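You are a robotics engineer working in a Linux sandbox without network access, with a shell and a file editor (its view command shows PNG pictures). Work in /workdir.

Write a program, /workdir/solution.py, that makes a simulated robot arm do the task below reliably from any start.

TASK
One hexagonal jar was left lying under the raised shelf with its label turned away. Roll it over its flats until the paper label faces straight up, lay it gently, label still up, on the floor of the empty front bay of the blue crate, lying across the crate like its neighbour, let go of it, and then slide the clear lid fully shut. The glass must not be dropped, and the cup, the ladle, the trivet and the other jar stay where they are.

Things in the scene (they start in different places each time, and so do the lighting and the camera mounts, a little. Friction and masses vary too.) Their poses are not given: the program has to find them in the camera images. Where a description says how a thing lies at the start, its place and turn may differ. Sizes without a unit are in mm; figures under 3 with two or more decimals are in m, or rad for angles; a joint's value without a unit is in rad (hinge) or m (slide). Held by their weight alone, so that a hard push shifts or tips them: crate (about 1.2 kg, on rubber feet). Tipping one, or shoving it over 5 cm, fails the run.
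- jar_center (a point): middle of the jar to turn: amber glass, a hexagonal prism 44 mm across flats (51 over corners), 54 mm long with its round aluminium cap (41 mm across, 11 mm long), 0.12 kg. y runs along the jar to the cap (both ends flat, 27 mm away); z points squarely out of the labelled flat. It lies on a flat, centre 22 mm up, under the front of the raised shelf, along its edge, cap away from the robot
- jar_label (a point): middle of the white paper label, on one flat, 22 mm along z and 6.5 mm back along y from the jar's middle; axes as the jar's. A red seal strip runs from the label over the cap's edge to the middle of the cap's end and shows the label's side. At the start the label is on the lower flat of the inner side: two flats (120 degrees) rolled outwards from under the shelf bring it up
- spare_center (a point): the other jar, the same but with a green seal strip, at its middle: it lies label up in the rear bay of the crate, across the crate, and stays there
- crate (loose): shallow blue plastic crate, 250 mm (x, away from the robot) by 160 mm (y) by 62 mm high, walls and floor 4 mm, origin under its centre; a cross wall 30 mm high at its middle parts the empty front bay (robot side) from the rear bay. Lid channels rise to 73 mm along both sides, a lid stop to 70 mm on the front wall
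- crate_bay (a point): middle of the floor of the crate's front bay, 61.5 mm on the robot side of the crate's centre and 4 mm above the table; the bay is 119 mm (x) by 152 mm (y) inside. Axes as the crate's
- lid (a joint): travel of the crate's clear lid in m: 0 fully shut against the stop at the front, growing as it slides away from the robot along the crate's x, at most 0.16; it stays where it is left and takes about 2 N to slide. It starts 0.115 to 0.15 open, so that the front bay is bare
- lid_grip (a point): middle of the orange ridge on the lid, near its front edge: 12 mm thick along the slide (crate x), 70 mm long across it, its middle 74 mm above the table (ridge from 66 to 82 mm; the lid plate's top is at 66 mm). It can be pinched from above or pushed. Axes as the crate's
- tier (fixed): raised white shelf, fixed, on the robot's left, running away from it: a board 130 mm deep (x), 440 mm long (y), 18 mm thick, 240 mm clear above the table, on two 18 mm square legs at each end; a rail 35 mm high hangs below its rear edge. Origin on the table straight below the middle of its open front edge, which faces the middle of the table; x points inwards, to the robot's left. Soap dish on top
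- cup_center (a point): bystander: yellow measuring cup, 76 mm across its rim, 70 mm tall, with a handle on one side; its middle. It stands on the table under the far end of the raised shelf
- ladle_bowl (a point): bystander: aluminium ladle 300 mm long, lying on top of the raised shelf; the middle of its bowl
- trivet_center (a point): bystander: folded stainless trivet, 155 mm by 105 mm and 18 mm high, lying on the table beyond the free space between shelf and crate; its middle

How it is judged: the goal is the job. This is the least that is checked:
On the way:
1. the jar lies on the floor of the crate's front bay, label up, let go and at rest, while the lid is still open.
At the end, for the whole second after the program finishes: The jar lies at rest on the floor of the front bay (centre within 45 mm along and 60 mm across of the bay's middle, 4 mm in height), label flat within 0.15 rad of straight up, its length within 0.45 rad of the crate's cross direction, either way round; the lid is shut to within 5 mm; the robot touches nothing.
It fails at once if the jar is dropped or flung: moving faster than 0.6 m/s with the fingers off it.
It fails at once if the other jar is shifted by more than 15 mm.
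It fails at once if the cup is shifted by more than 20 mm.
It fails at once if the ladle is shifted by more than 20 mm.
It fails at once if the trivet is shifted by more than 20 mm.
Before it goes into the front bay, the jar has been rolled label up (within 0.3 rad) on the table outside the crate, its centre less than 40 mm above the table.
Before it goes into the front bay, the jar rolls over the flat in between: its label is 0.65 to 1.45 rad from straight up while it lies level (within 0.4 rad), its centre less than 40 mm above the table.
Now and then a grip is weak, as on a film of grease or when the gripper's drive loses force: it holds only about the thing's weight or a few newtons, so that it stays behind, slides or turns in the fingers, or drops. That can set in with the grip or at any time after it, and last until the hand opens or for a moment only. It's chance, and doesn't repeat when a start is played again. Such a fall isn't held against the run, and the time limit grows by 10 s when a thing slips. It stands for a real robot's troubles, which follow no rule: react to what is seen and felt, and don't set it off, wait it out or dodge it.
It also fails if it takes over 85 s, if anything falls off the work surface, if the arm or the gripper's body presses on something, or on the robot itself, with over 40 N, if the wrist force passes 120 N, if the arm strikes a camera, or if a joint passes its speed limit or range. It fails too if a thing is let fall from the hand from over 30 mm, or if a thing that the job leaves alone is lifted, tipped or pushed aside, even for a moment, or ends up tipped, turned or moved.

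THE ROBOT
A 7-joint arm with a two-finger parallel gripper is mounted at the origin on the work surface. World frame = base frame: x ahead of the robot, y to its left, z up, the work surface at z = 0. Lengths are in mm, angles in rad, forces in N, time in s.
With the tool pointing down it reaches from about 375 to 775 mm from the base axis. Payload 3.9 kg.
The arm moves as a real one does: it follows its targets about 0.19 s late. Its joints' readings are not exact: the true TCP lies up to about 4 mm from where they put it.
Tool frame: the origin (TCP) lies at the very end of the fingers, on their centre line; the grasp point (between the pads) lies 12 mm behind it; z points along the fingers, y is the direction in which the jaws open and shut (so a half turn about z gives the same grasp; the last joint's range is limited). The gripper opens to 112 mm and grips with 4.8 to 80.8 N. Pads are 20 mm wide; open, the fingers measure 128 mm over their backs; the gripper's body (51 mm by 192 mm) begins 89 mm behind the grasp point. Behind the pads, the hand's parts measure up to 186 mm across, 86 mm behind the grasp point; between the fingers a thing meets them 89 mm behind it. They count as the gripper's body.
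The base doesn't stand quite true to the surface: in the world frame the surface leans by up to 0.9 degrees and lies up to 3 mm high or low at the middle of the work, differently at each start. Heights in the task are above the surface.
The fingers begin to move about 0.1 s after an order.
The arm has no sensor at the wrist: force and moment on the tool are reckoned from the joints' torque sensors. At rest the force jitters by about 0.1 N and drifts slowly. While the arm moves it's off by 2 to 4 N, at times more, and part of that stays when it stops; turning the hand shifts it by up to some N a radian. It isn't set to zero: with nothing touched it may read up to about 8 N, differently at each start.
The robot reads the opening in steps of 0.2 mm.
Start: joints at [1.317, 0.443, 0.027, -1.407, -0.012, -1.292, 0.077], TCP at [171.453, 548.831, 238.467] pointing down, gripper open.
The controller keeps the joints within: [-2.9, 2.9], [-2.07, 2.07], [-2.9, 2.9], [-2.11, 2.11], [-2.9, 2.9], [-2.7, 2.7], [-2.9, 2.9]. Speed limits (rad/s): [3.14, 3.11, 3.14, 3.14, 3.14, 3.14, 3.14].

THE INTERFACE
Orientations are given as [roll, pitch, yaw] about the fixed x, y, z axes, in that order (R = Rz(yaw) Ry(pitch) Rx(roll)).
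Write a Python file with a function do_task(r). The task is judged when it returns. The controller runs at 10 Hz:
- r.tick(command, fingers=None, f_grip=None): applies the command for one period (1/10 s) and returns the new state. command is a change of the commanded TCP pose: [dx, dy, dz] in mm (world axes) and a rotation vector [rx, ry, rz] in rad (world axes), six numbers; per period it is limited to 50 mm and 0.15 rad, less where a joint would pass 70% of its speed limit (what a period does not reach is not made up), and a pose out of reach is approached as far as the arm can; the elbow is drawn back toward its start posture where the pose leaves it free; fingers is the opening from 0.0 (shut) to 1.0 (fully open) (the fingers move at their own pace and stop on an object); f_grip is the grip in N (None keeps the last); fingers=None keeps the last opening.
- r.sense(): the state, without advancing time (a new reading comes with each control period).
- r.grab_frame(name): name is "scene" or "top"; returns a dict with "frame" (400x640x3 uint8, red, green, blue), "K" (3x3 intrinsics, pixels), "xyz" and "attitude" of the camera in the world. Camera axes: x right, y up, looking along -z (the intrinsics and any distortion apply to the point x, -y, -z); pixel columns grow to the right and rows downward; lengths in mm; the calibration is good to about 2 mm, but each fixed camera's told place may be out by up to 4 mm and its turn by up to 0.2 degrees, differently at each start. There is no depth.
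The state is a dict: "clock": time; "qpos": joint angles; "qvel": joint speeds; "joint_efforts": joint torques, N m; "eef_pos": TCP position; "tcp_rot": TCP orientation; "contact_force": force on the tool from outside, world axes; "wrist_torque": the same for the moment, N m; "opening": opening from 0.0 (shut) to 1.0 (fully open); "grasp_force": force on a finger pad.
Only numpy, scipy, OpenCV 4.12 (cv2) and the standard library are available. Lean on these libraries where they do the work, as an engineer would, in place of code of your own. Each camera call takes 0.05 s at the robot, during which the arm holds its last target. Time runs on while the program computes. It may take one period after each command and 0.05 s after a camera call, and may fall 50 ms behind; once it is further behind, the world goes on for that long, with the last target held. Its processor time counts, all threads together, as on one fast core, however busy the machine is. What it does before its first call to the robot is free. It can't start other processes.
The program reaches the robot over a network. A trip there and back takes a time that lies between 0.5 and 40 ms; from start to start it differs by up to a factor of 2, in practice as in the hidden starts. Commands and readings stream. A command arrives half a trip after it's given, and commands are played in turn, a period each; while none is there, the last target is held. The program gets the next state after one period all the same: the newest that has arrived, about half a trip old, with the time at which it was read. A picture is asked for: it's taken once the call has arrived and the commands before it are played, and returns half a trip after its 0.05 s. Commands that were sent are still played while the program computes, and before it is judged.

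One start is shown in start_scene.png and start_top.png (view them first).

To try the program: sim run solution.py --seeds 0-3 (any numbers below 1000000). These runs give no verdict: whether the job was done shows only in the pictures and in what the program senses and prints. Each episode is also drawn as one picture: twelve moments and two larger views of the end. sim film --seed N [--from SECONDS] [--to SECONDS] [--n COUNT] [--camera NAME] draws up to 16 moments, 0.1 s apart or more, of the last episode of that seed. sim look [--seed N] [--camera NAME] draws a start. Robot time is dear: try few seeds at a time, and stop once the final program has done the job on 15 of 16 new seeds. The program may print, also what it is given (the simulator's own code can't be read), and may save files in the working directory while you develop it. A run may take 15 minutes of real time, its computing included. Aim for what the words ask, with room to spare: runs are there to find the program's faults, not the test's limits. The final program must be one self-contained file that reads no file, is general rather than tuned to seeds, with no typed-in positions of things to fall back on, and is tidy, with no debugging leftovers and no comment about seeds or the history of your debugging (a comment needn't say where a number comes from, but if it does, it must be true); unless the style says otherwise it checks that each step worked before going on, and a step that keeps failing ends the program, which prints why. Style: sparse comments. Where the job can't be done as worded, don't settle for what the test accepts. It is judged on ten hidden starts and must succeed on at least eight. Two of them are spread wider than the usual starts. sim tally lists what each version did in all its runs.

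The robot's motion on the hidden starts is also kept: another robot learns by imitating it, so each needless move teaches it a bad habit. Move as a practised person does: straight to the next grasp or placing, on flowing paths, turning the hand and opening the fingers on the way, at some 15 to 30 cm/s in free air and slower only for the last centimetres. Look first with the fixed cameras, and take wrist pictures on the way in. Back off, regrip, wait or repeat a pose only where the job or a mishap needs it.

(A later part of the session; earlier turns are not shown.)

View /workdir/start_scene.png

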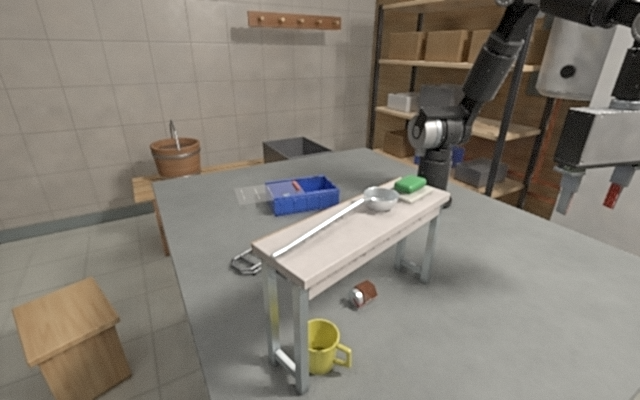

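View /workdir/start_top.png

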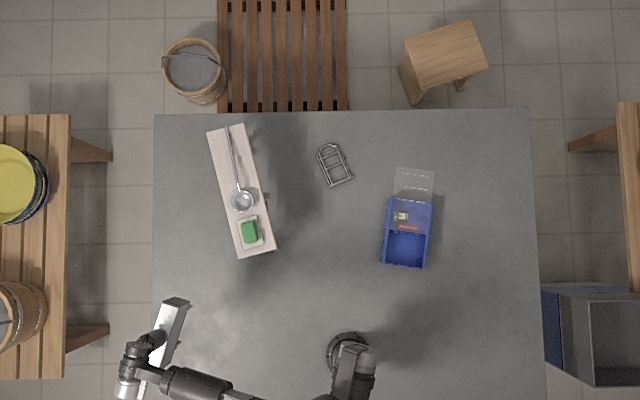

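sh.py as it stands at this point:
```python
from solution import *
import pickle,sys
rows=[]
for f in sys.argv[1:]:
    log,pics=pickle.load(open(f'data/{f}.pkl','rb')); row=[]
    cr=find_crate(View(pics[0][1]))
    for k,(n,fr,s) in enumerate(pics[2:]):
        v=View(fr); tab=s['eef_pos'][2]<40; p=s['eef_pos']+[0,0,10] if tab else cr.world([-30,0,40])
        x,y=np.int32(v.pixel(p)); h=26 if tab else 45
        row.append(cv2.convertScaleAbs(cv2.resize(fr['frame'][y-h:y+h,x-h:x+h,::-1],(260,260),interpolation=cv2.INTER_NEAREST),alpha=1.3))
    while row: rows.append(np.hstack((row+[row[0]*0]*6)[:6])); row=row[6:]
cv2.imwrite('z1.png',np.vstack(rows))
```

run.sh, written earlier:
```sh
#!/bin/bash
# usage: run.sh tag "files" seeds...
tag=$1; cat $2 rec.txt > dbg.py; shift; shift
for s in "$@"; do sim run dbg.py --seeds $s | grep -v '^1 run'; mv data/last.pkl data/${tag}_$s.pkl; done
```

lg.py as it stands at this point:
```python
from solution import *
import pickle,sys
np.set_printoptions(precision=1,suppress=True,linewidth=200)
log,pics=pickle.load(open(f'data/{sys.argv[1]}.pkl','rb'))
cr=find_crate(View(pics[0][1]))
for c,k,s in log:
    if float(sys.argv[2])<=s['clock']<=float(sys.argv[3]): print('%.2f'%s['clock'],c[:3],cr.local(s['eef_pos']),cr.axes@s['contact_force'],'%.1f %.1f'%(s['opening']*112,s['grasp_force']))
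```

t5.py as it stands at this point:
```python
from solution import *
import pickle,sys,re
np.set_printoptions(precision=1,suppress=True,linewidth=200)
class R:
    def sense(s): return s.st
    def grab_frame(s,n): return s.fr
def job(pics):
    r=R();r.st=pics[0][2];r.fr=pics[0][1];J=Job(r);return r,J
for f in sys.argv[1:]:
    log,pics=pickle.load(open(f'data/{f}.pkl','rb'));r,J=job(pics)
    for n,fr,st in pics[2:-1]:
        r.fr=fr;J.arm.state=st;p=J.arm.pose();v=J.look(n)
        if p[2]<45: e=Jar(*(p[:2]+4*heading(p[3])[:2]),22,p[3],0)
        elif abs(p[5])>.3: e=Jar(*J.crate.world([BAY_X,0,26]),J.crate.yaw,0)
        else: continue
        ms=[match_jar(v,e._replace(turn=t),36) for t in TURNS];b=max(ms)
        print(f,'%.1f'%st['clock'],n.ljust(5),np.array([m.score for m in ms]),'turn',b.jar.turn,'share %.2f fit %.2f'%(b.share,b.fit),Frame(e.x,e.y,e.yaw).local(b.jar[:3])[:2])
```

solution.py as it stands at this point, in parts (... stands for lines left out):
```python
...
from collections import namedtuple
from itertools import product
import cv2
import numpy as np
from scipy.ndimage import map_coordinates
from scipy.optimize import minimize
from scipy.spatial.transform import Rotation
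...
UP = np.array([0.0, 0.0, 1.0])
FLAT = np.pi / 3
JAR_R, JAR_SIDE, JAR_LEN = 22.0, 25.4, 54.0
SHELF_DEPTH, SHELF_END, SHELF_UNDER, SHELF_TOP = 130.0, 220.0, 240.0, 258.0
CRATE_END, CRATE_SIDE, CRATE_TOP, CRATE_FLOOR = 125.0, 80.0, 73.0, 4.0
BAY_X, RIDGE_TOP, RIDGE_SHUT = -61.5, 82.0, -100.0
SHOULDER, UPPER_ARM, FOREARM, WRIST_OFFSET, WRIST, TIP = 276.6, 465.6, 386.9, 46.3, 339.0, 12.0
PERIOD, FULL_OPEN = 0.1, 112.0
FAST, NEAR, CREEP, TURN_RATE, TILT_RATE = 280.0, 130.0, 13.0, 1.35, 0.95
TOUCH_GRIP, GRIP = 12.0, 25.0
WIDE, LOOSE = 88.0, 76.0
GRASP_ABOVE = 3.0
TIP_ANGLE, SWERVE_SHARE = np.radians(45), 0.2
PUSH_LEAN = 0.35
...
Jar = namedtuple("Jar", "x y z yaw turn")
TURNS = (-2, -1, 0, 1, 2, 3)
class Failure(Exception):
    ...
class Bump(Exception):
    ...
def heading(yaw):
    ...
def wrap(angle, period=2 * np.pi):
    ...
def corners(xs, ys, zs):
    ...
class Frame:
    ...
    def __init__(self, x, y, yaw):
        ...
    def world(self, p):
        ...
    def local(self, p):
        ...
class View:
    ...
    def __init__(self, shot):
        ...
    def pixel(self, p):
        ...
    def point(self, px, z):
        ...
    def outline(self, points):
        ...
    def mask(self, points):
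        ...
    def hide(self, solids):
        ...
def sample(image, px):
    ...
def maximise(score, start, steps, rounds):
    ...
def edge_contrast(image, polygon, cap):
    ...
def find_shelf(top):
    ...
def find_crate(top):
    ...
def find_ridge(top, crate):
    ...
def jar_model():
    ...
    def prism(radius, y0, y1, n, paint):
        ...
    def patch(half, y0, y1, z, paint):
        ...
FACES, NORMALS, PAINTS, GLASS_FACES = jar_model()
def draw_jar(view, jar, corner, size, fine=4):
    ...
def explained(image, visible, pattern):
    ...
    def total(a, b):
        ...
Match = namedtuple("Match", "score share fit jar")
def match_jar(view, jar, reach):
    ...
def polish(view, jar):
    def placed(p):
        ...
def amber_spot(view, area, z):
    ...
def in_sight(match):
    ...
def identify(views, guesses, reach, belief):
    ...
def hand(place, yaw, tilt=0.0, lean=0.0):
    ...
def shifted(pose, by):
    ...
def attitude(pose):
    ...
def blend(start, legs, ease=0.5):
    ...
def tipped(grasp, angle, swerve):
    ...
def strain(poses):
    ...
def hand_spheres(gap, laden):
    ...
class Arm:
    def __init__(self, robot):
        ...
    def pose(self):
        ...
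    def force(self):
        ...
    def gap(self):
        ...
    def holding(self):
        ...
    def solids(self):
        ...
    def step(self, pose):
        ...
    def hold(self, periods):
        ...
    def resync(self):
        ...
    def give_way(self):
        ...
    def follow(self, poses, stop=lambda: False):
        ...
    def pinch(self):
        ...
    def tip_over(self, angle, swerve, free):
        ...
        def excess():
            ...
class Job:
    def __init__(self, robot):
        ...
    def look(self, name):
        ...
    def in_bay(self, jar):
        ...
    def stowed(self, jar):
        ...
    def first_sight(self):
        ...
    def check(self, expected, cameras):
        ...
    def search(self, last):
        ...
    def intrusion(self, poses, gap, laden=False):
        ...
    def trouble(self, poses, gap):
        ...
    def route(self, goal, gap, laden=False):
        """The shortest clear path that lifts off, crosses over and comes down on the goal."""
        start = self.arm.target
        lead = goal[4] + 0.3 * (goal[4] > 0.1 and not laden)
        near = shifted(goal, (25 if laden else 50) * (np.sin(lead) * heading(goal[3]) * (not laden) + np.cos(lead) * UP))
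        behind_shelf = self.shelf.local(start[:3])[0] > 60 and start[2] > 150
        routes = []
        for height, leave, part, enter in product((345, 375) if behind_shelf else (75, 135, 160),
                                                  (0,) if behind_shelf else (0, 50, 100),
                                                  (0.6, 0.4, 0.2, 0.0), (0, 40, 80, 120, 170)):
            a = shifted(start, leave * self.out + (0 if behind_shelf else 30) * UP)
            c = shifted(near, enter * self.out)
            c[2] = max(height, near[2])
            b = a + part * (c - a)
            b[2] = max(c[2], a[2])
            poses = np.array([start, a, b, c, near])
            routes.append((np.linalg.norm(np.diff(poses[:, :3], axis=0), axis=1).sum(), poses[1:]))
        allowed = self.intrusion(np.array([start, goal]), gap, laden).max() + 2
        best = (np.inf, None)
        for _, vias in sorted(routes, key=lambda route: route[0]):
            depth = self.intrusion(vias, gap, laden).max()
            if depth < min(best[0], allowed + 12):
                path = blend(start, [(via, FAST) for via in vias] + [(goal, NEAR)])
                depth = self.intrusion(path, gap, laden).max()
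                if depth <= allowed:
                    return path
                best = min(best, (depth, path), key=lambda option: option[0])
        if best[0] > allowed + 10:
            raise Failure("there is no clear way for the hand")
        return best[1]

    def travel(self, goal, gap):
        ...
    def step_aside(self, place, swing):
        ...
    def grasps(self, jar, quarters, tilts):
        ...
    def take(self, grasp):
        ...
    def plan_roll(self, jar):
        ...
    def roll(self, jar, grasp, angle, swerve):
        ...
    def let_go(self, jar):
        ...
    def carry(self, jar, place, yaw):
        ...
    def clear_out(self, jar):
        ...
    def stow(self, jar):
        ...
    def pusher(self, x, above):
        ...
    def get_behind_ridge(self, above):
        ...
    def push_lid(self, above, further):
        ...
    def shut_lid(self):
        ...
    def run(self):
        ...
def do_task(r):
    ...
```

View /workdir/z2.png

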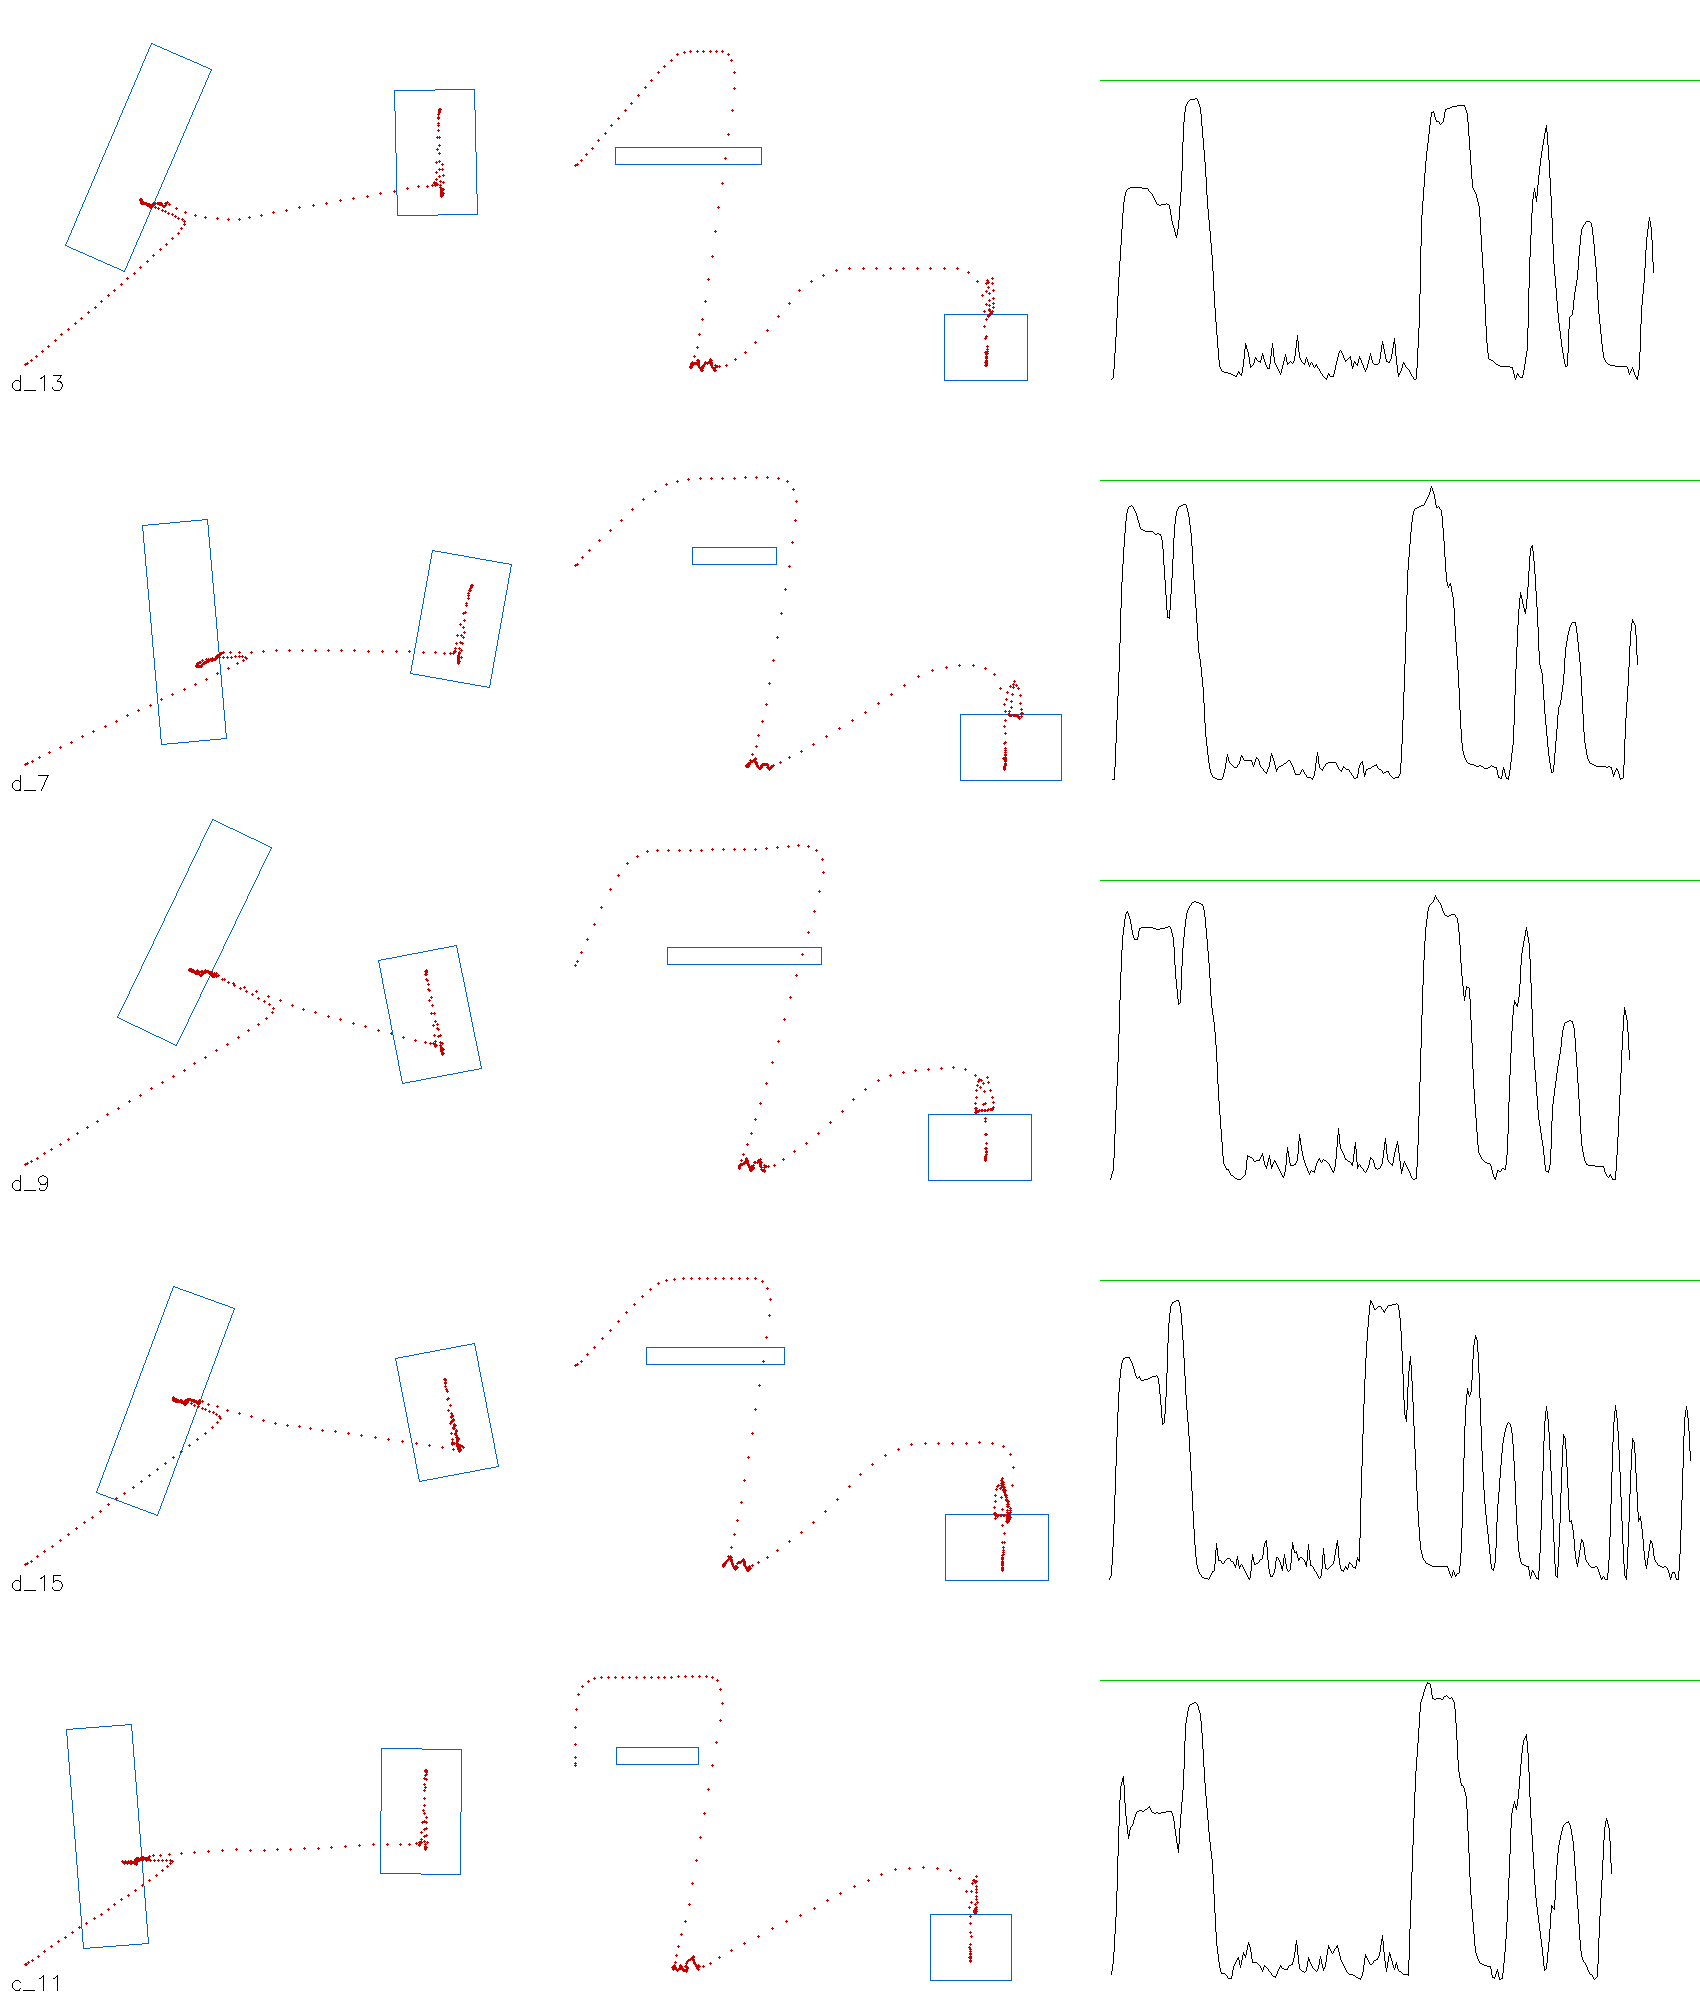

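```bash
cd /workdir; sed -i 's/(75, 135, 160)/(75, 135, 147, 165)/' solution.py
cat > fA.txt <<'E'
# no grip on the 1st and 3rd roll, and on the first lift
_n=[0]; _p=Arm.pinch; _s=Arm.step
def _pinch(s):
    _n[0]+=1; s.weak=_n[0] in (1,3,5); s.z0=s.target[2]; return _p(s)
def _step(s,p):
    w=s.width
    if w>0: s.weak=False
    if getattr(s,'weak',False) and s.pose()[2]<s.z0+32: s.width=54.6
    _s(s,p); s.width=w
Arm.pinch=_pinch; Arm.step=_step
E
cat > fB.txt <<'E'
# first stow puts the jar elsewhere, turned by one flat, and forgets where
_st=Job.stow; _n=[0]
def _stow(s,jar):
    _n[0]+=1
    if _n[0]>1: return _st(s,jar)
    laid=s.carry(jar,s.crate.world(PLACE),s.crate.yaw+YAW)
    if ROLL:
        g=s.arm.target.copy(); g[4]=ROLL[0]; s.take(g); s.arm.tip_over(ROLL[1],0,s.arm.pinch())
    print('INJECTED',_fmt(laid)); return s.let_go(jar)
Job.stow=_stow
E
(cat fB.txt; echo "PLACE,YAW,ROLL=[-70,125,22],0.15,(0.0,0.78)") > fB1.txt
(cat fB.txt; echo "PLACE,YAW,ROLL=[-75,10,26],-0.3,(-0.15,0.72)") > fB2.txt
(cat fB.txt; echo "PLACE,YAW,ROLL=[-80,190,22],0.9,(0.7,-0.78)") > fB3.txt
F='grep -v -e route -e printed -e first_s'
./run.sh fa "solution.py trace.txt fA.txt" 4 | $F; ./run.sh fb "solution.py trace.txt fB1.txt" 6 | $F; ./run.sh fb "solution.py trace.txt fB2.txt" 14 | $F; ./run.sh fb "solution.py trace.txt fB3.txt" 3 | $F
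```

```text
seed 4: ran (35.26 s, 0.98 s of it while the program computed)
  peaks (forces smoothed over 0.04 s; joint_speed as a share of its limit): {'wrist_N': 22.11, 'joint_speed': 0.4}
      0.0 plan_roll  -> ([659.63 258.91  25.    -1.62   0.36   0.  ],0.79,0.00) cpu 0.024 
          tip gap 55.2 grip 11.7 f0 17 [16 14 13 13 12  4 -2  0  0 -2  2  7  7  0  1  1] dz -0.3 err [-0.86  0.29 -0.55 -0.   -0.01 -0.  ] q [-0.41  1.09  0.55 -1.4   0.81 -1.    0.96]
      6.7 check (Jar(658,234,22,yaw -1.62,turn -1),(scene,top)) -> Jar(658,234,22,yaw -1.62,turn -1) cpu 0.095 
      6.7 plan_roll  -> ([658.46 233.54  25.    -1.62   0.27   0.  ],0.79,0.00) cpu 0.016 
          tip gap 54.0 grip 11.9 f0 7 [11  4 -1  1  4  6 -1  2  0  0 -2  3  5  0  1  0] dz -1.6 err [-0.02  0.26  0.99  0.   -0.01  0.  ] q [-0.43  1.04  0.56 -1.42  0.71 -0.97  1.03]
     10.2 check (Jar(657,208,22,yaw -1.62,turn 0),(scene,top)) -> Jar(657,208,22,yaw -1.62,turn 0) cpu 0.104 
     13.4 carry  -> None cpu 0.097 
     15.8 search  -> Jar(653,192,22,yaw -1.56,turn 0) cpu 1.244 
     23.8 carry  -> Jar(487,-275,26,yaw -0.15,turn 0) cpu 0.180 
     28.0 search  -> Jar(473,-270,26,yaw -0.32,turn 0) cpu 0.701 
     28.0 check (Jar(487,-275,26,yaw -0.15,turn 0),(top)) -> Jar(473,-270,26,yaw -0.32,turn 0) cpu 0.749 
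     33.9 shut_lid  -> None cpu 0.105 ridge 29.1
seed 4 drawn, picture: /workdir/pics/film_33_4.png
seed 6: ran (55.35 s, 0.68 s of it while the program computed)
  peaks (forces smoothed over 0.04 s; joint_speed as a share of its limit): {'wrist_N': 36.7, 'joint_speed': 0.34}
      0.0 plan_roll  -> ([490.33 345.35  25.    -1.48   0.39   0.  ],0.79,0.15) cpu 0.020 
          tip gap 54.7 grip 11.8 f0 22 [22 15 11 14 -1  0  0 -1 -2 -2 -1  1  0  0 -2 -2 -2] dz -2.5 err [-0.47  0.26  0.24 -0.   -0.01 -0.  ] q [-0.25  1.02  0.47 -1.64  0.9  -1.05  0.71]
      6.6 check (Jar(494,320,22,yaw -1.33,turn -1),(scene,top)) -> Jar(494,320,22,yaw -1.33,turn -1) cpu 0.113 
      6.6 plan_roll  -> ([494.44 320.36  25.    -1.33   0.3    0.  ],0.79,0.00) cpu 0.024 
          tip gap 54.0 grip 12.0 f0 -1 [-1 -1 -1 -1 -2 -2 -2 -3 -2  6  6  5  5 -3 -2 -1] dz -3.7 err [ 0.71 -0.23  1.24  0.01 -0.01  0.01] q [-0.27  0.97  0.47 -1.66  0.82 -1.01  0.78]
     10.1 check (Jar(500,296,22,yaw -1.33,turn 0),(scene,top)) -> Jar(505,276,22,yaw -1.33,turn -1) cpu 0.101 
     10.1 plan_roll  -> ([505.23 275.93  25.    -1.33   0.09   0.  ],0.79,0.00) cpu 0.024 
          tip gap 54.0 grip 12.0 f0 3 [13 25 40 25 19 11 -1 -3 -3 -2 -3 -4 -2 -1 -1 -1] dz 0.2 err [-0.56  0.68  0.22  0.   -0.01 -0.  ] q [-0.23  0.85  0.41 -1.67  0.69 -0.96  0.92]
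     13.9 check (Jar(511,251,22,yaw -1.33,turn 0),(scene,top)) -> Jar(511,251,22,yaw -1.33,turn 1) cpu 0.102 
     13.9 plan_roll  -> None cpu 0.024 
     16.6 carry  -> None cpu 0.061 
     19.2 search  -> Jar(508,255,22,yaw -1.33,turn 2) cpu 1.085 
     19.2 plan_roll  -> None cpu 0.024 
     25.4 carry  -> Jar(501,236,22,yaw -1.49,turn 2) cpu 0.205 
     25.4 plan_roll  -> None cpu 0.026 
     29.4 carry  -> Jar(501,236,22,yaw -1.49,turn 2) cpu 0.090 
     29.4 plan_roll  -> None cpu 0.023 
     33.4 carry  -> Jar(501,236,22,yaw -1.49,turn 2) cpu 0.088 
     33.4 plan_roll  -> None cpu 0.024 
     37.4 carry  -> Jar(501,236,22,yaw -1.49,turn 2) cpu 0.084 
     37.4 plan_roll  -> None cpu 0.033 
     41.4 carry  -> Jar(501,236,22,yaw -1.49,turn 2) cpu 0.101 
     41.4 plan_roll  -> None cpu 0.048 
     45.4 carry  -> Jar(501,236,22,yaw -1.49,turn 2) cpu 0.114 
     45.4 plan_roll  -> None cpu 0.022 
     50.0 carry  -> Jar(501,236,22,yaw -1.49,turn 2) cpu 0.096 
     50.0 plan_roll  -> None cpu 0.014 
     54.0 carry  -> Jar(501,236,22,yaw -1.49,turn 2) cpu 0.089 
    Stopped: the jar could not be brought into the bay label up
seed 6 drawn, picture: /workdir/pics/film_34_6.png
seed 14: ran (62.54 s, 0.33 s of it while the program computed)
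  peaks (forces smoothed over 0.04 s; joint_speed as a share of its limit): {'wrist_N': 34.75, 'joint_speed': 0.53}
      0.0 plan_roll  -> ([489.02 327.28  25.    -1.56   0.42   0.  ],0.79,0.15) cpu 0.012 
          tip gap 54.0 grip 12.1 f0 26 [25 17 13 16 -3 -1 -3 10 16 19 18 17 13 13 -2 -1 -1] dz 1.6 err [-1.27 -0.19 -0.63 -0.   -0.01 -0.01] q [-0.31  1.01  0.46 -1.71  0.97 -1.03  0.64]
      6.6 check (Jar(491,302,22,yaw -1.41,turn -1),(scene,top)) -> Jar(491,302,22,yaw -1.41,turn -1) cpu 0.086 
      6.6 plan_roll  -> ([491.32 302.06  25.    -1.41   0.3    0.  ],0.79,0.00) cpu 0.020 
          tip gap 54.0 grip 12.0 f0 -2 [-2 -2 -3 -2 -3 -2 -2 -1 12 25 26 21 18 -3 -1  0] dz -1.8 err [ 0.62 -0.45  1.25  0.01 -0.01  0.01] q [-0.32  0.94  0.46 -1.73  0.88 -0.97  0.73]
     10.2 check (Jar(496,277,22,yaw -1.41,turn 0),(scene,top)) -> Jar(496,277,22,yaw -1.41,turn 0) cpu 0.111 
     15.9 carry  -> Jar(545,-153,26,yaw -0.33,turn 0) cpu 0.110 
          tip gap 54.0 grip 12.0 f0 4 [ 6  8  4  2  7 16 22 25 24 24 25 26 26 -2 -1 -1] dz 4.6 err [-0.08  2.85 -0.79  0.   -0.    0.  ] q [-0.31  1.07  0.18 -0.94 -0.07 -1.7   0.16]
    INJECTED Jar(545,-153,26,yaw -0.33,turn 0)
     22.0 search  -> Jar(575,-169,26,yaw 2.85,turn -1) cpu 0.592 
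     22.0 plan_roll  -> None cpu 0.000 
     29.2 carry  -> Jar(466,217,22,yaw 1.49,turn -1) cpu 0.181 
     29.2 plan_roll  -> None cpu 0.020 
     33.2 carry  -> Jar(466,217,22,yaw 1.49,turn -1) cpu 0.078 
     33.2 plan_roll  -> None cpu 0.022 
     37.2 carry  -> Jar(466,217,22,yaw 1.49,turn -1) cpu 0.085 
     37.2 plan_roll  -> None cpu 0.022 
     41.2 carry  -> Jar(466,217,22,yaw 1.49,turn -1) cpu 0.086 
     41.2 plan_roll  -> None cpu 0.038 
     45.2 carry  -> Jar(466,217,22,yaw 1.49,turn -1) cpu 0.098 
     45.2 plan_roll  -> None cpu 0.023 
     49.2 carry  -> Jar(466,217,22,yaw 1.49,turn -1) cpu 0.092 
     49.2 plan_roll  -> None cpu 0.028 
     53.2 carry  -> Jar(466,217,22,yaw 1.49,turn -1) cpu 0.093 
     53.2 plan_roll  -> None cpu 0.024 
     57.2 carry  -> Jar(466,217,22,yaw 1.49,turn -1) cpu 0.094 
     57.2 plan_roll  -> None cpu 0.014 
     61.2 carry  -> Jar(466,217,22,yaw 1.49,turn -1) cpu 0.085 
    Stopped: the jar could not be brought into the bay label up
seed 14 drawn, picture: /workdir/pics/film_35_14.png
seed 3: stopped at 71.22 s: the arm or the gripper's body pressed on something with over 40 N (gripper body/arm wrist3 on tier_c0) (71.22 s, 3.73 s of it while the program computed)
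  peaks (forces smoothed over 0.04 s; joint_speed as a share of its limit): {'wrist_N': 41.11, 'joint_speed': 0.7}
      0.0 plan_roll  -> ([540.96 350.48  25.    -1.74   0.39   0.  ],0.79,0.30) cpu 0.020 
          tip gap 54.0 grip 12.0 f0 22 [21 15 11 16  8 -3 -1 -3 -4  2  6 11  8  8  7  0  0 -1] dz -0.8 err [ 0.23 -0.19  0.01  0.   -0.01  0.  ] q [-0.32  1.04  0.57 -1.62  0.89 -0.94  0.79]
      6.8 check (Jar(540,325,22,yaw -1.44,turn -1),(scene,top)) -> Jar(540,325,22,yaw -1.44,turn -1) cpu 0.118 
      6.8 plan_roll  -> ([540.38 325.37  25.    -1.44   0.3    0.  ],0.79,0.00) cpu 0.024 
          tip gap 54.5 grip 11.8 f0 -1 [-1 -1 -1  0  0 -2  1  0  1 -1  0  6  4  0  0 -1] dz -4.0 err [ 0.43  0.06  1.51  0.01 -0.01  0.01] q [-0.32  0.98  0.54 -1.63  0.83 -0.92  0.85]
     10.4 check (Jar(544,300,22,yaw -1.44,turn 0),(scene,top)) -> Jar(544,300,22,yaw -1.44,turn 0) cpu 0.084 
     16.9 carry  -> Jar(486,-72,22,yaw 0.82,turn 0) cpu 0.115 
          tip gap 54.0 grip 12.0 f0 2 [ 4  6 26 26 28 26 23 15 10  7  0 -1 -2  0  1  1] dz 3.9 err [-0.66  0.93 -1.6   0.    0.    0.  ] q [-0.21  0.52  0.08 -1.99  0.04 -0.6  -0.99]
    INJECTED Jar(486,-72,22,yaw 0.82,turn 0)
     23.3 search  -> Jar(473,-102,22,yaw -2.46,turn -2) cpu 1.246 
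     23.3 plan_roll  -> ([ 472.73 -102.16   25.     -2.46   -0.39    0.  ],0.79,0.45) cpu 0.032 
          tip gap 54.5 grip 11.8 f0 -1 [-1  0  0  3  4  3  3  3  4  3  2  1  0  0 -1 -1  1  2  2] dz -2.9 err [ 0.8  -1.14  2.5   0.   -0.01  0.01] q [-0.58  0.55  0.16 -1.96  0.49 -0.69  1.18]
     32.6 search  -> Jar(474,-129,22,yaw -2.28,turn -2) cpu 1.271 
     32.6 check (Jar(457,-122,22,yaw -2.01,turn -1),(scene,top)) -> Jar(474,-129,22,yaw -2.28,turn -2) cpu 1.378 
     32.6 plan_roll  -> ([ 474.   -129.03   25.     -2.28   -0.42    0.  ],0.79,0.75) cpu 0.020 
     38.7 search  -> Jar(679,351,22,yaw 1.55,turn -2) cpu 3.559 
     38.7 plan_roll  -> ([678.79 351.43  25.    -1.59   1.23   0.  ],-0.79,0.00) cpu 0.052 
     48.5 search  -> Jar(260,-297,22,yaw 2.82,turn -1) cpu 1.003 
     48.5 plan_roll  -> ([ 259.54 -297.24   25.     -0.33    0.36    0.  ],-0.79,0.75) cpu 0.028 
          tip gap 51.4 grip 11.6 f0 6 [ 8  7  7 37 38 29 20 19 15 10  5  4  7 13  4  2  6  9  1  2  4] dz 5.1 err [-0.4   1.03 -0.17 -0.    0.03  0.01] q [-0.93  0.53 -0.31 -2.11  0.87 -0.76 -2.34]
     54.1 check (Jar(236,-298,22,yaw 3.57,turn 0),(scene,top)) -> Jar(259,-288,22,yaw 3.57,turn -1) cpu 0.087 
     54.1 plan_roll  -> ([ 259.08 -287.94   25.      0.42    0.57    0.  ],-0.79,0.15) cpu 0.023 
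          tip gap 48.8 grip 11.9 f0 -3 [-4 -4 -3 -2  0 -1  1  1 11 20 19 22 22 21  0  0  1] dz -1.2 err [-0.45  0.09  0.51 -0.01  0.03  0.  ] q [-0.74  0.51 -0.29 -2.1   0.57 -0.64 -2.05]
     57.9 check (Jar(237,-300,22,yaw 3.72,turn 0),(scene,top)) -> Jar(237,-300,22,yaw 3.72,turn -1) cpu 0.078 
     57.9 plan_roll  -> ([ 236.84 -300.06   25.      0.57    0.99    0.  ],-0.79,-0.30) cpu 0.020 
          tip gap 49.5 grip 11.9 f0 -2 [-4 -3 -2 -2  0  0  0  2  1  2  2  2  4  5  3 -1  0  0] dz -3.8 err [-0.5   1.22  0.26 -0.01  0.03  0.  ] q [-0.34  0.63 -0.45 -2.06  0.11 -0.64 -1.09]
     62.1 check (Jar(214,-310,22,yaw 3.42,turn 0),(scene,top)) -> Jar(238,-304,22,yaw 3.42,turn -1) cpu 0.100 
     62.1 plan_roll  -> ([ 238.4  -303.52   25.      0.27    0.45    0.  ],-0.79,0.15) cpu 0.020 
          tip gap 45.9 grip 9.7 f0 -2 [-2  4 14 18 15 15 18 18 11 17 25 27 22 10  0  0  0] dz 4.0 err [ 0.2   0.73 -0.66 -0.    0.03  0.01] q [-0.92  0.51 -0.3  -2.1   0.74 -0.71 -2.21]
     65.2 check (Jar(215,-312,22,yaw 3.57,turn 0),(scene,top)) -> Jar(215,-312,22,yaw 3.57,turn -1) cpu 0.133 
     65.2 plan_roll  -> None cpu 0.032 
seed 3 drawn, picture: /workdir/pics/film_36_3.png
```

```bash
cd /workdir; python3 t5.py fb_6 2>/dev/null| head -6 | cut -c1-130; cat > sh2.py <<'E'
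from solution import *
import pickle,sys
log,pics=pickle.load(open(f'data/{sys.argv[1]}.pkl','rb'));T=[]
for n,fr,s in pics[int(sys.argv[2]):int(sys.argv[3])]:
    im=fr['frame'][:,:,::-1]; im=im[140:340,210:470] if n=='top' else im[130:330,220:480]
    im=cv2.resize(im,None,fx=2,fy=2,interpolation=cv2.INTER_CUBIC);cv2.putText(im,'%.1f'%s['clock'],(5,20),0,.7,(0,255,0));T.append(im)
T+=[T[0]*0]*(-len(T)%4)
cv2.imwrite('z2.png',np.vstack([np.hstack(T[i:i+4]) for i in range(0,len(T),4)]))
E
python3 sh2.py fb_3 6 18; python3 sh.py fb_6 fa_4
```

View /workdir/z1.png

View /workdir/z2.png

```text
fb_6 6.6 scene [3.9 6.  4.4 3.9 3.8 3.8] turn -1 share 0.55 fit 0.68 [ 8.9 -7.6]
fb_6 6.6 top   [2.2 2.4 1.7 2.2 2.2 2.2] turn -1 share 0.79 fit 0.83 [ 2.2 -8.3]
fb_6 10.1 scene [1.8 4.2 2.6 1.7 1.7 1.7] turn -1 share 0.34 fit 0.77 [20.6 23.9]
fb_6 10.1 top   [1.6 1.5 3.2 0.8 1.6 1.6] turn 0 share 0.98 fit 0.62 [8.3 2. ]
fb_6 13.9 scene [0.9 0.8 0.9 0.9 0.9 0.9] turn 3 share 0.17 fit 0.81 [  3.2 -16.5]
fb_6 13.9 top   [1.6 1.8 0.9 1.7 1.6 1.6] turn -1 share 0.96 fit 0.59 [-12.9  -5. ]
```

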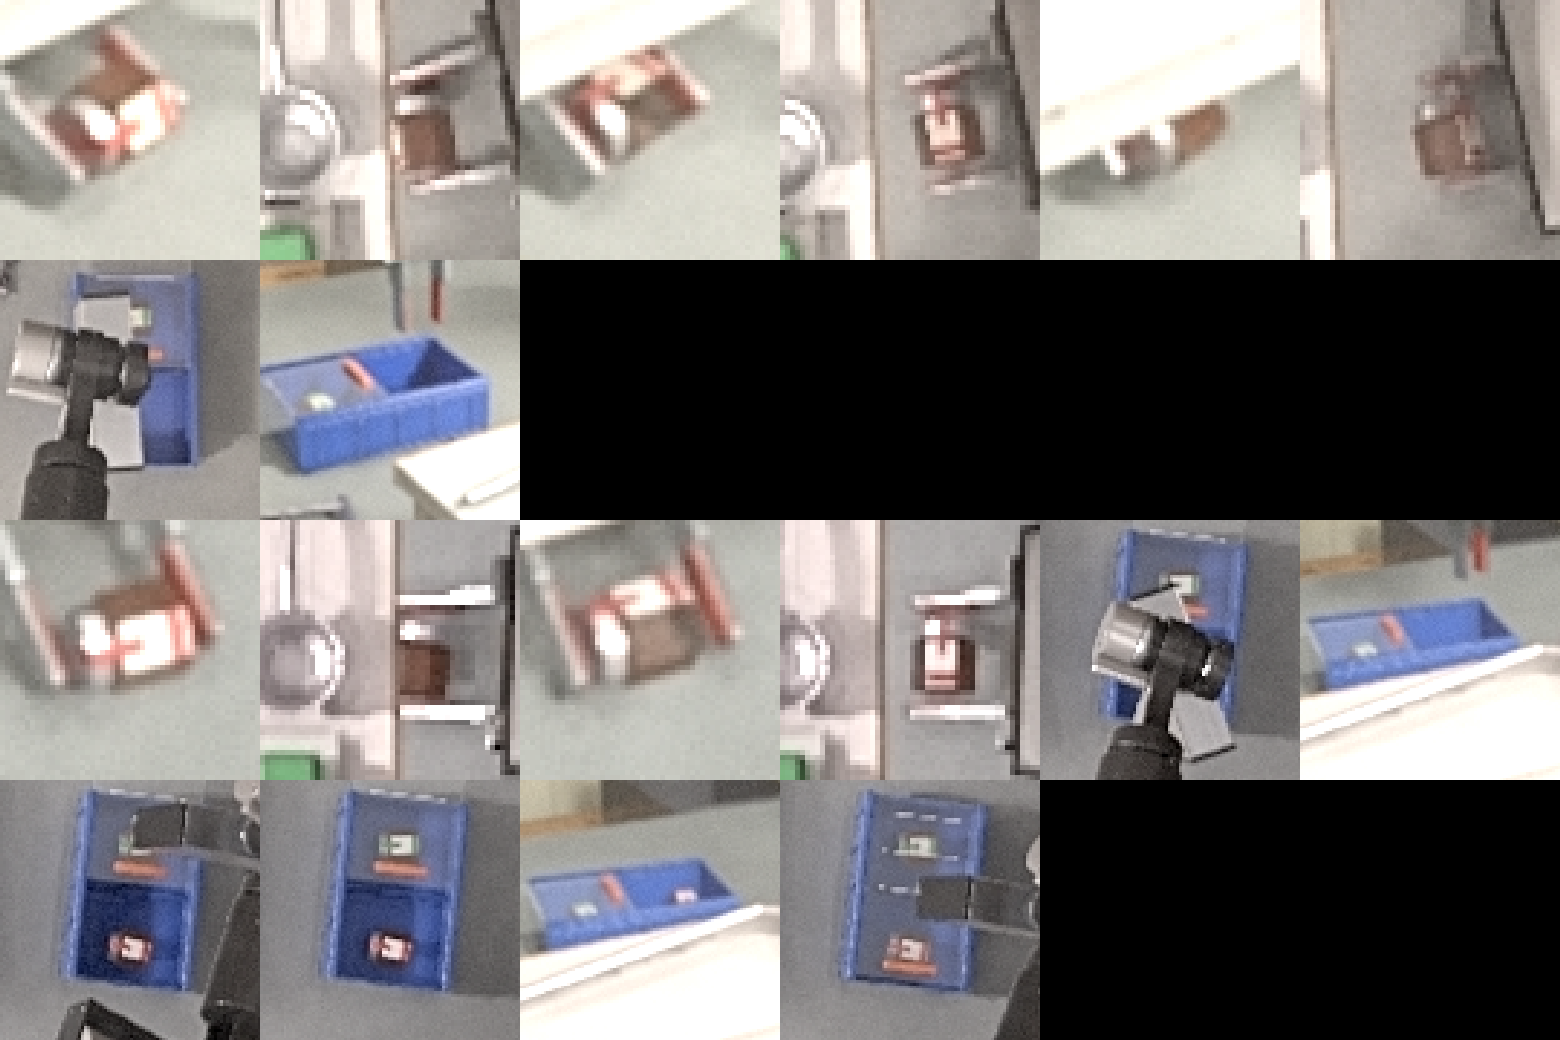

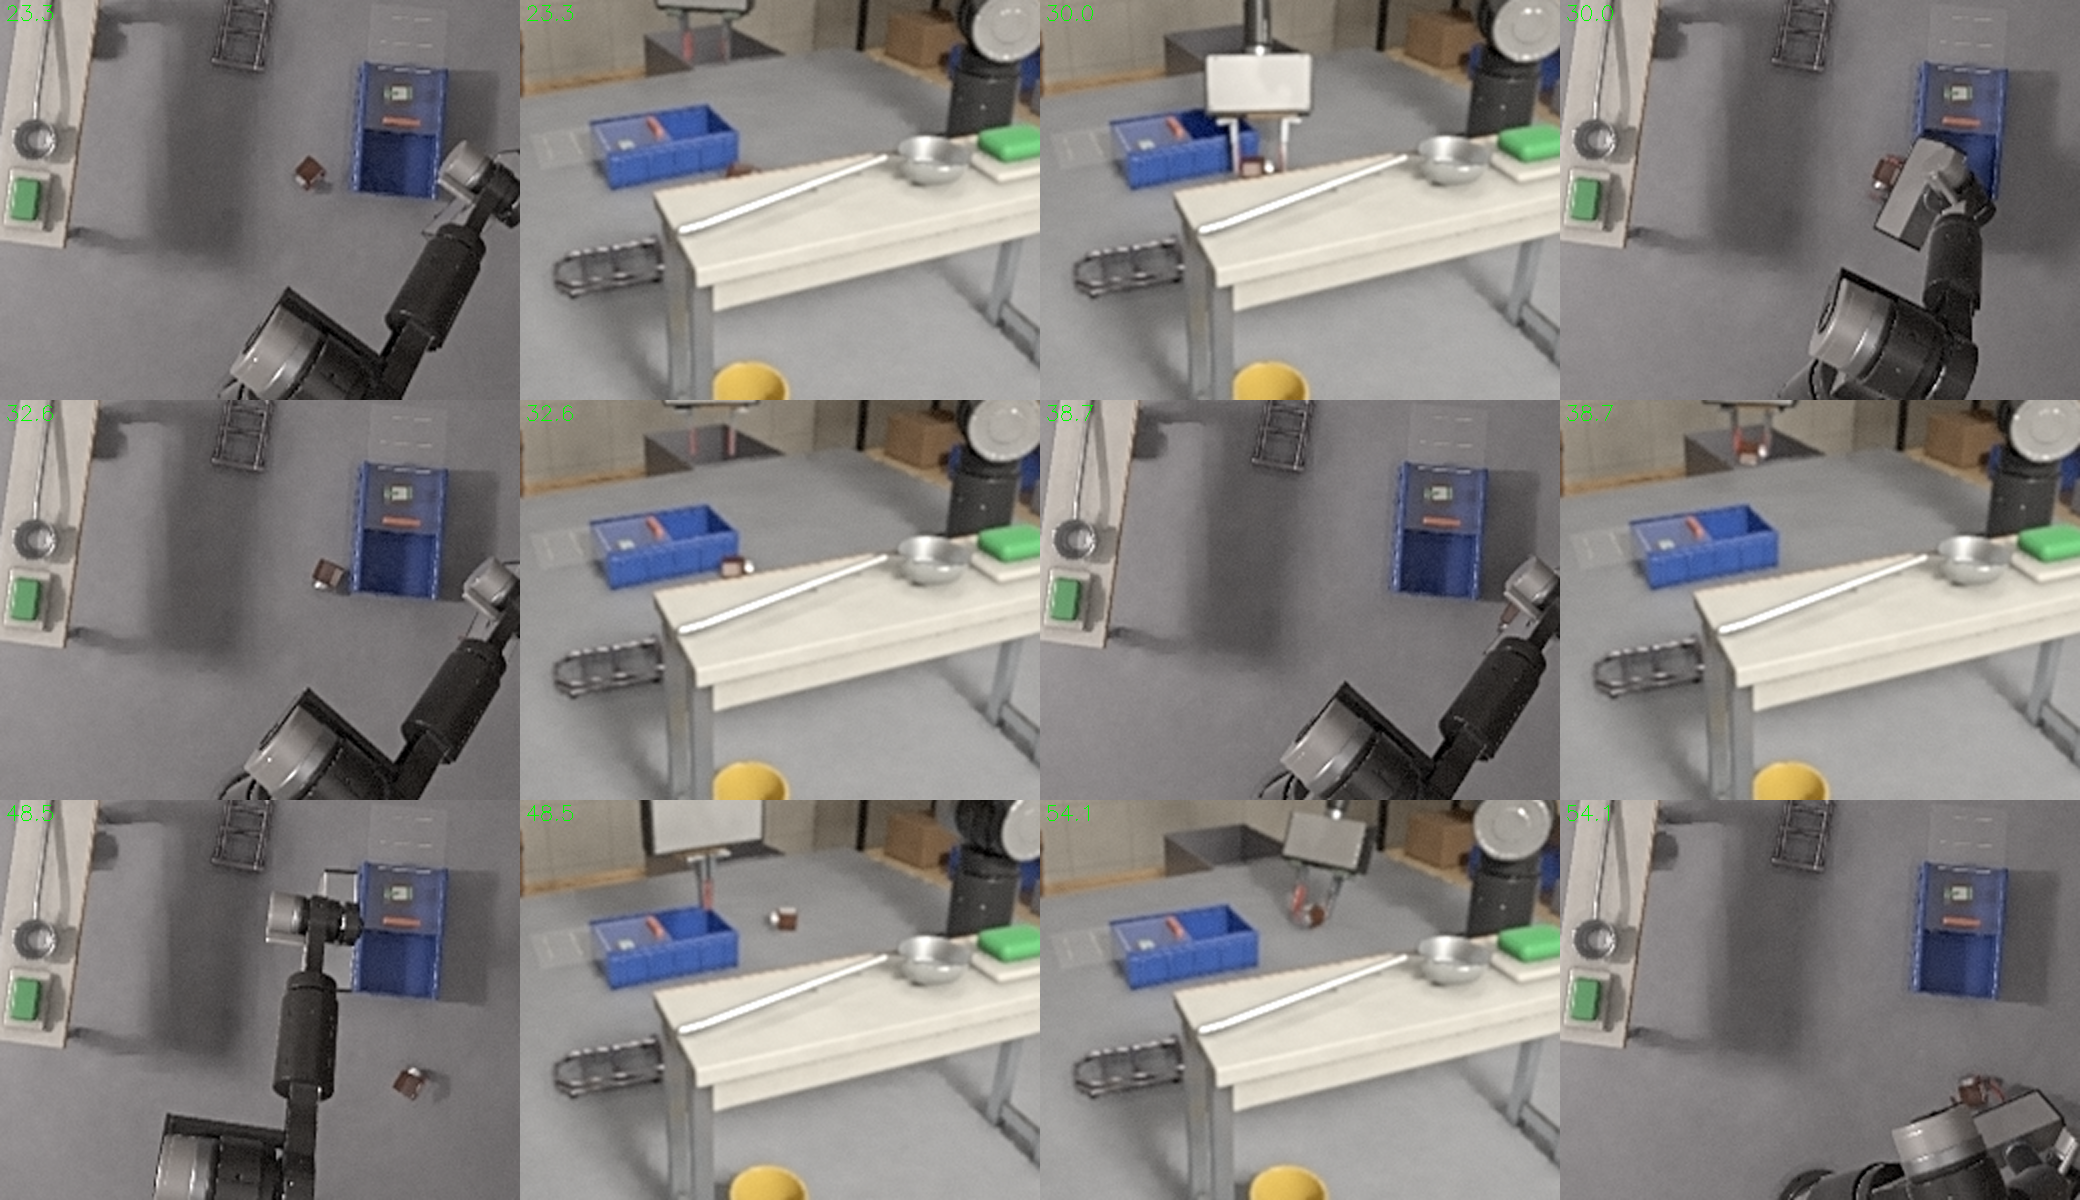

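```bash
cd /workdir; cat > t9.py <<'E'
exec(open('t5.py').read().split('for f in')[0])
acc={'scene':[],'top':[]}
u,w=np.meshgrid(np.arange(-36,36,.5),np.arange(-24,24,.5))
for f in 'b_13 b_8 b_10 c_11 c_12 d_13 d_7 d_5 d_9 d_15 fa_4'.split():
    log,pics=pickle.load(open(f'data/{f}.pkl','rb'));r,J=job(pics)
    for k,turn in ((2,-1),(5,0)):
        n,fr,st=pics[k];r.fr=fr;J.arm.state=st;p=J.arm.pose();v=J.look(n)
        e=Jar(*(p[:2]+4*heading(p[3])[:2]),22,p[3],turn);m=match_jar(v,e,15)
        if m.share<.65: continue
        q,_=maximise(lambda q:match_jar(v,m.jar._replace(x=q[0],y=q[1]),0).score,np.array(m.jar[:2]),np.array([2,2]),30)
        ax=Rotation.from_euler("yz",[turn*FLAT,p[3]]).as_matrix().T
        px=v.pixel(np.stack([w,u,u*0+22],-1)@ax+[*q,22]); im=np.dstack([sample(fr['frame'][...,c].astype(float),px) for c in (2,1,0)]);acc[n].append(im/np.percentile(im,95)*220)
o=np.vstack([np.mean(a,0) for a in acc.values()]);o=cv2.resize(np.uint8(np.clip(o,0,255)),None,fx=6,fy=6)
for y in range(-30,31,10): cv2.line(o,((y+36)*12,0),((y+36)*12,20),(0,255,0));cv2.putText(o,str(y),((y+36)*12,35),0,.5,(0,255,0))
for x in (-12.7,0,12.7):
  for k in (0,576): cv2.line(o,(0,k+int((x+24)*12)),(30,k+int((x+24)*12)),(0,255,0))
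cv2.imwrite('z1.png',o)
E
python3 t9.py
```

View /workdir/z1.png

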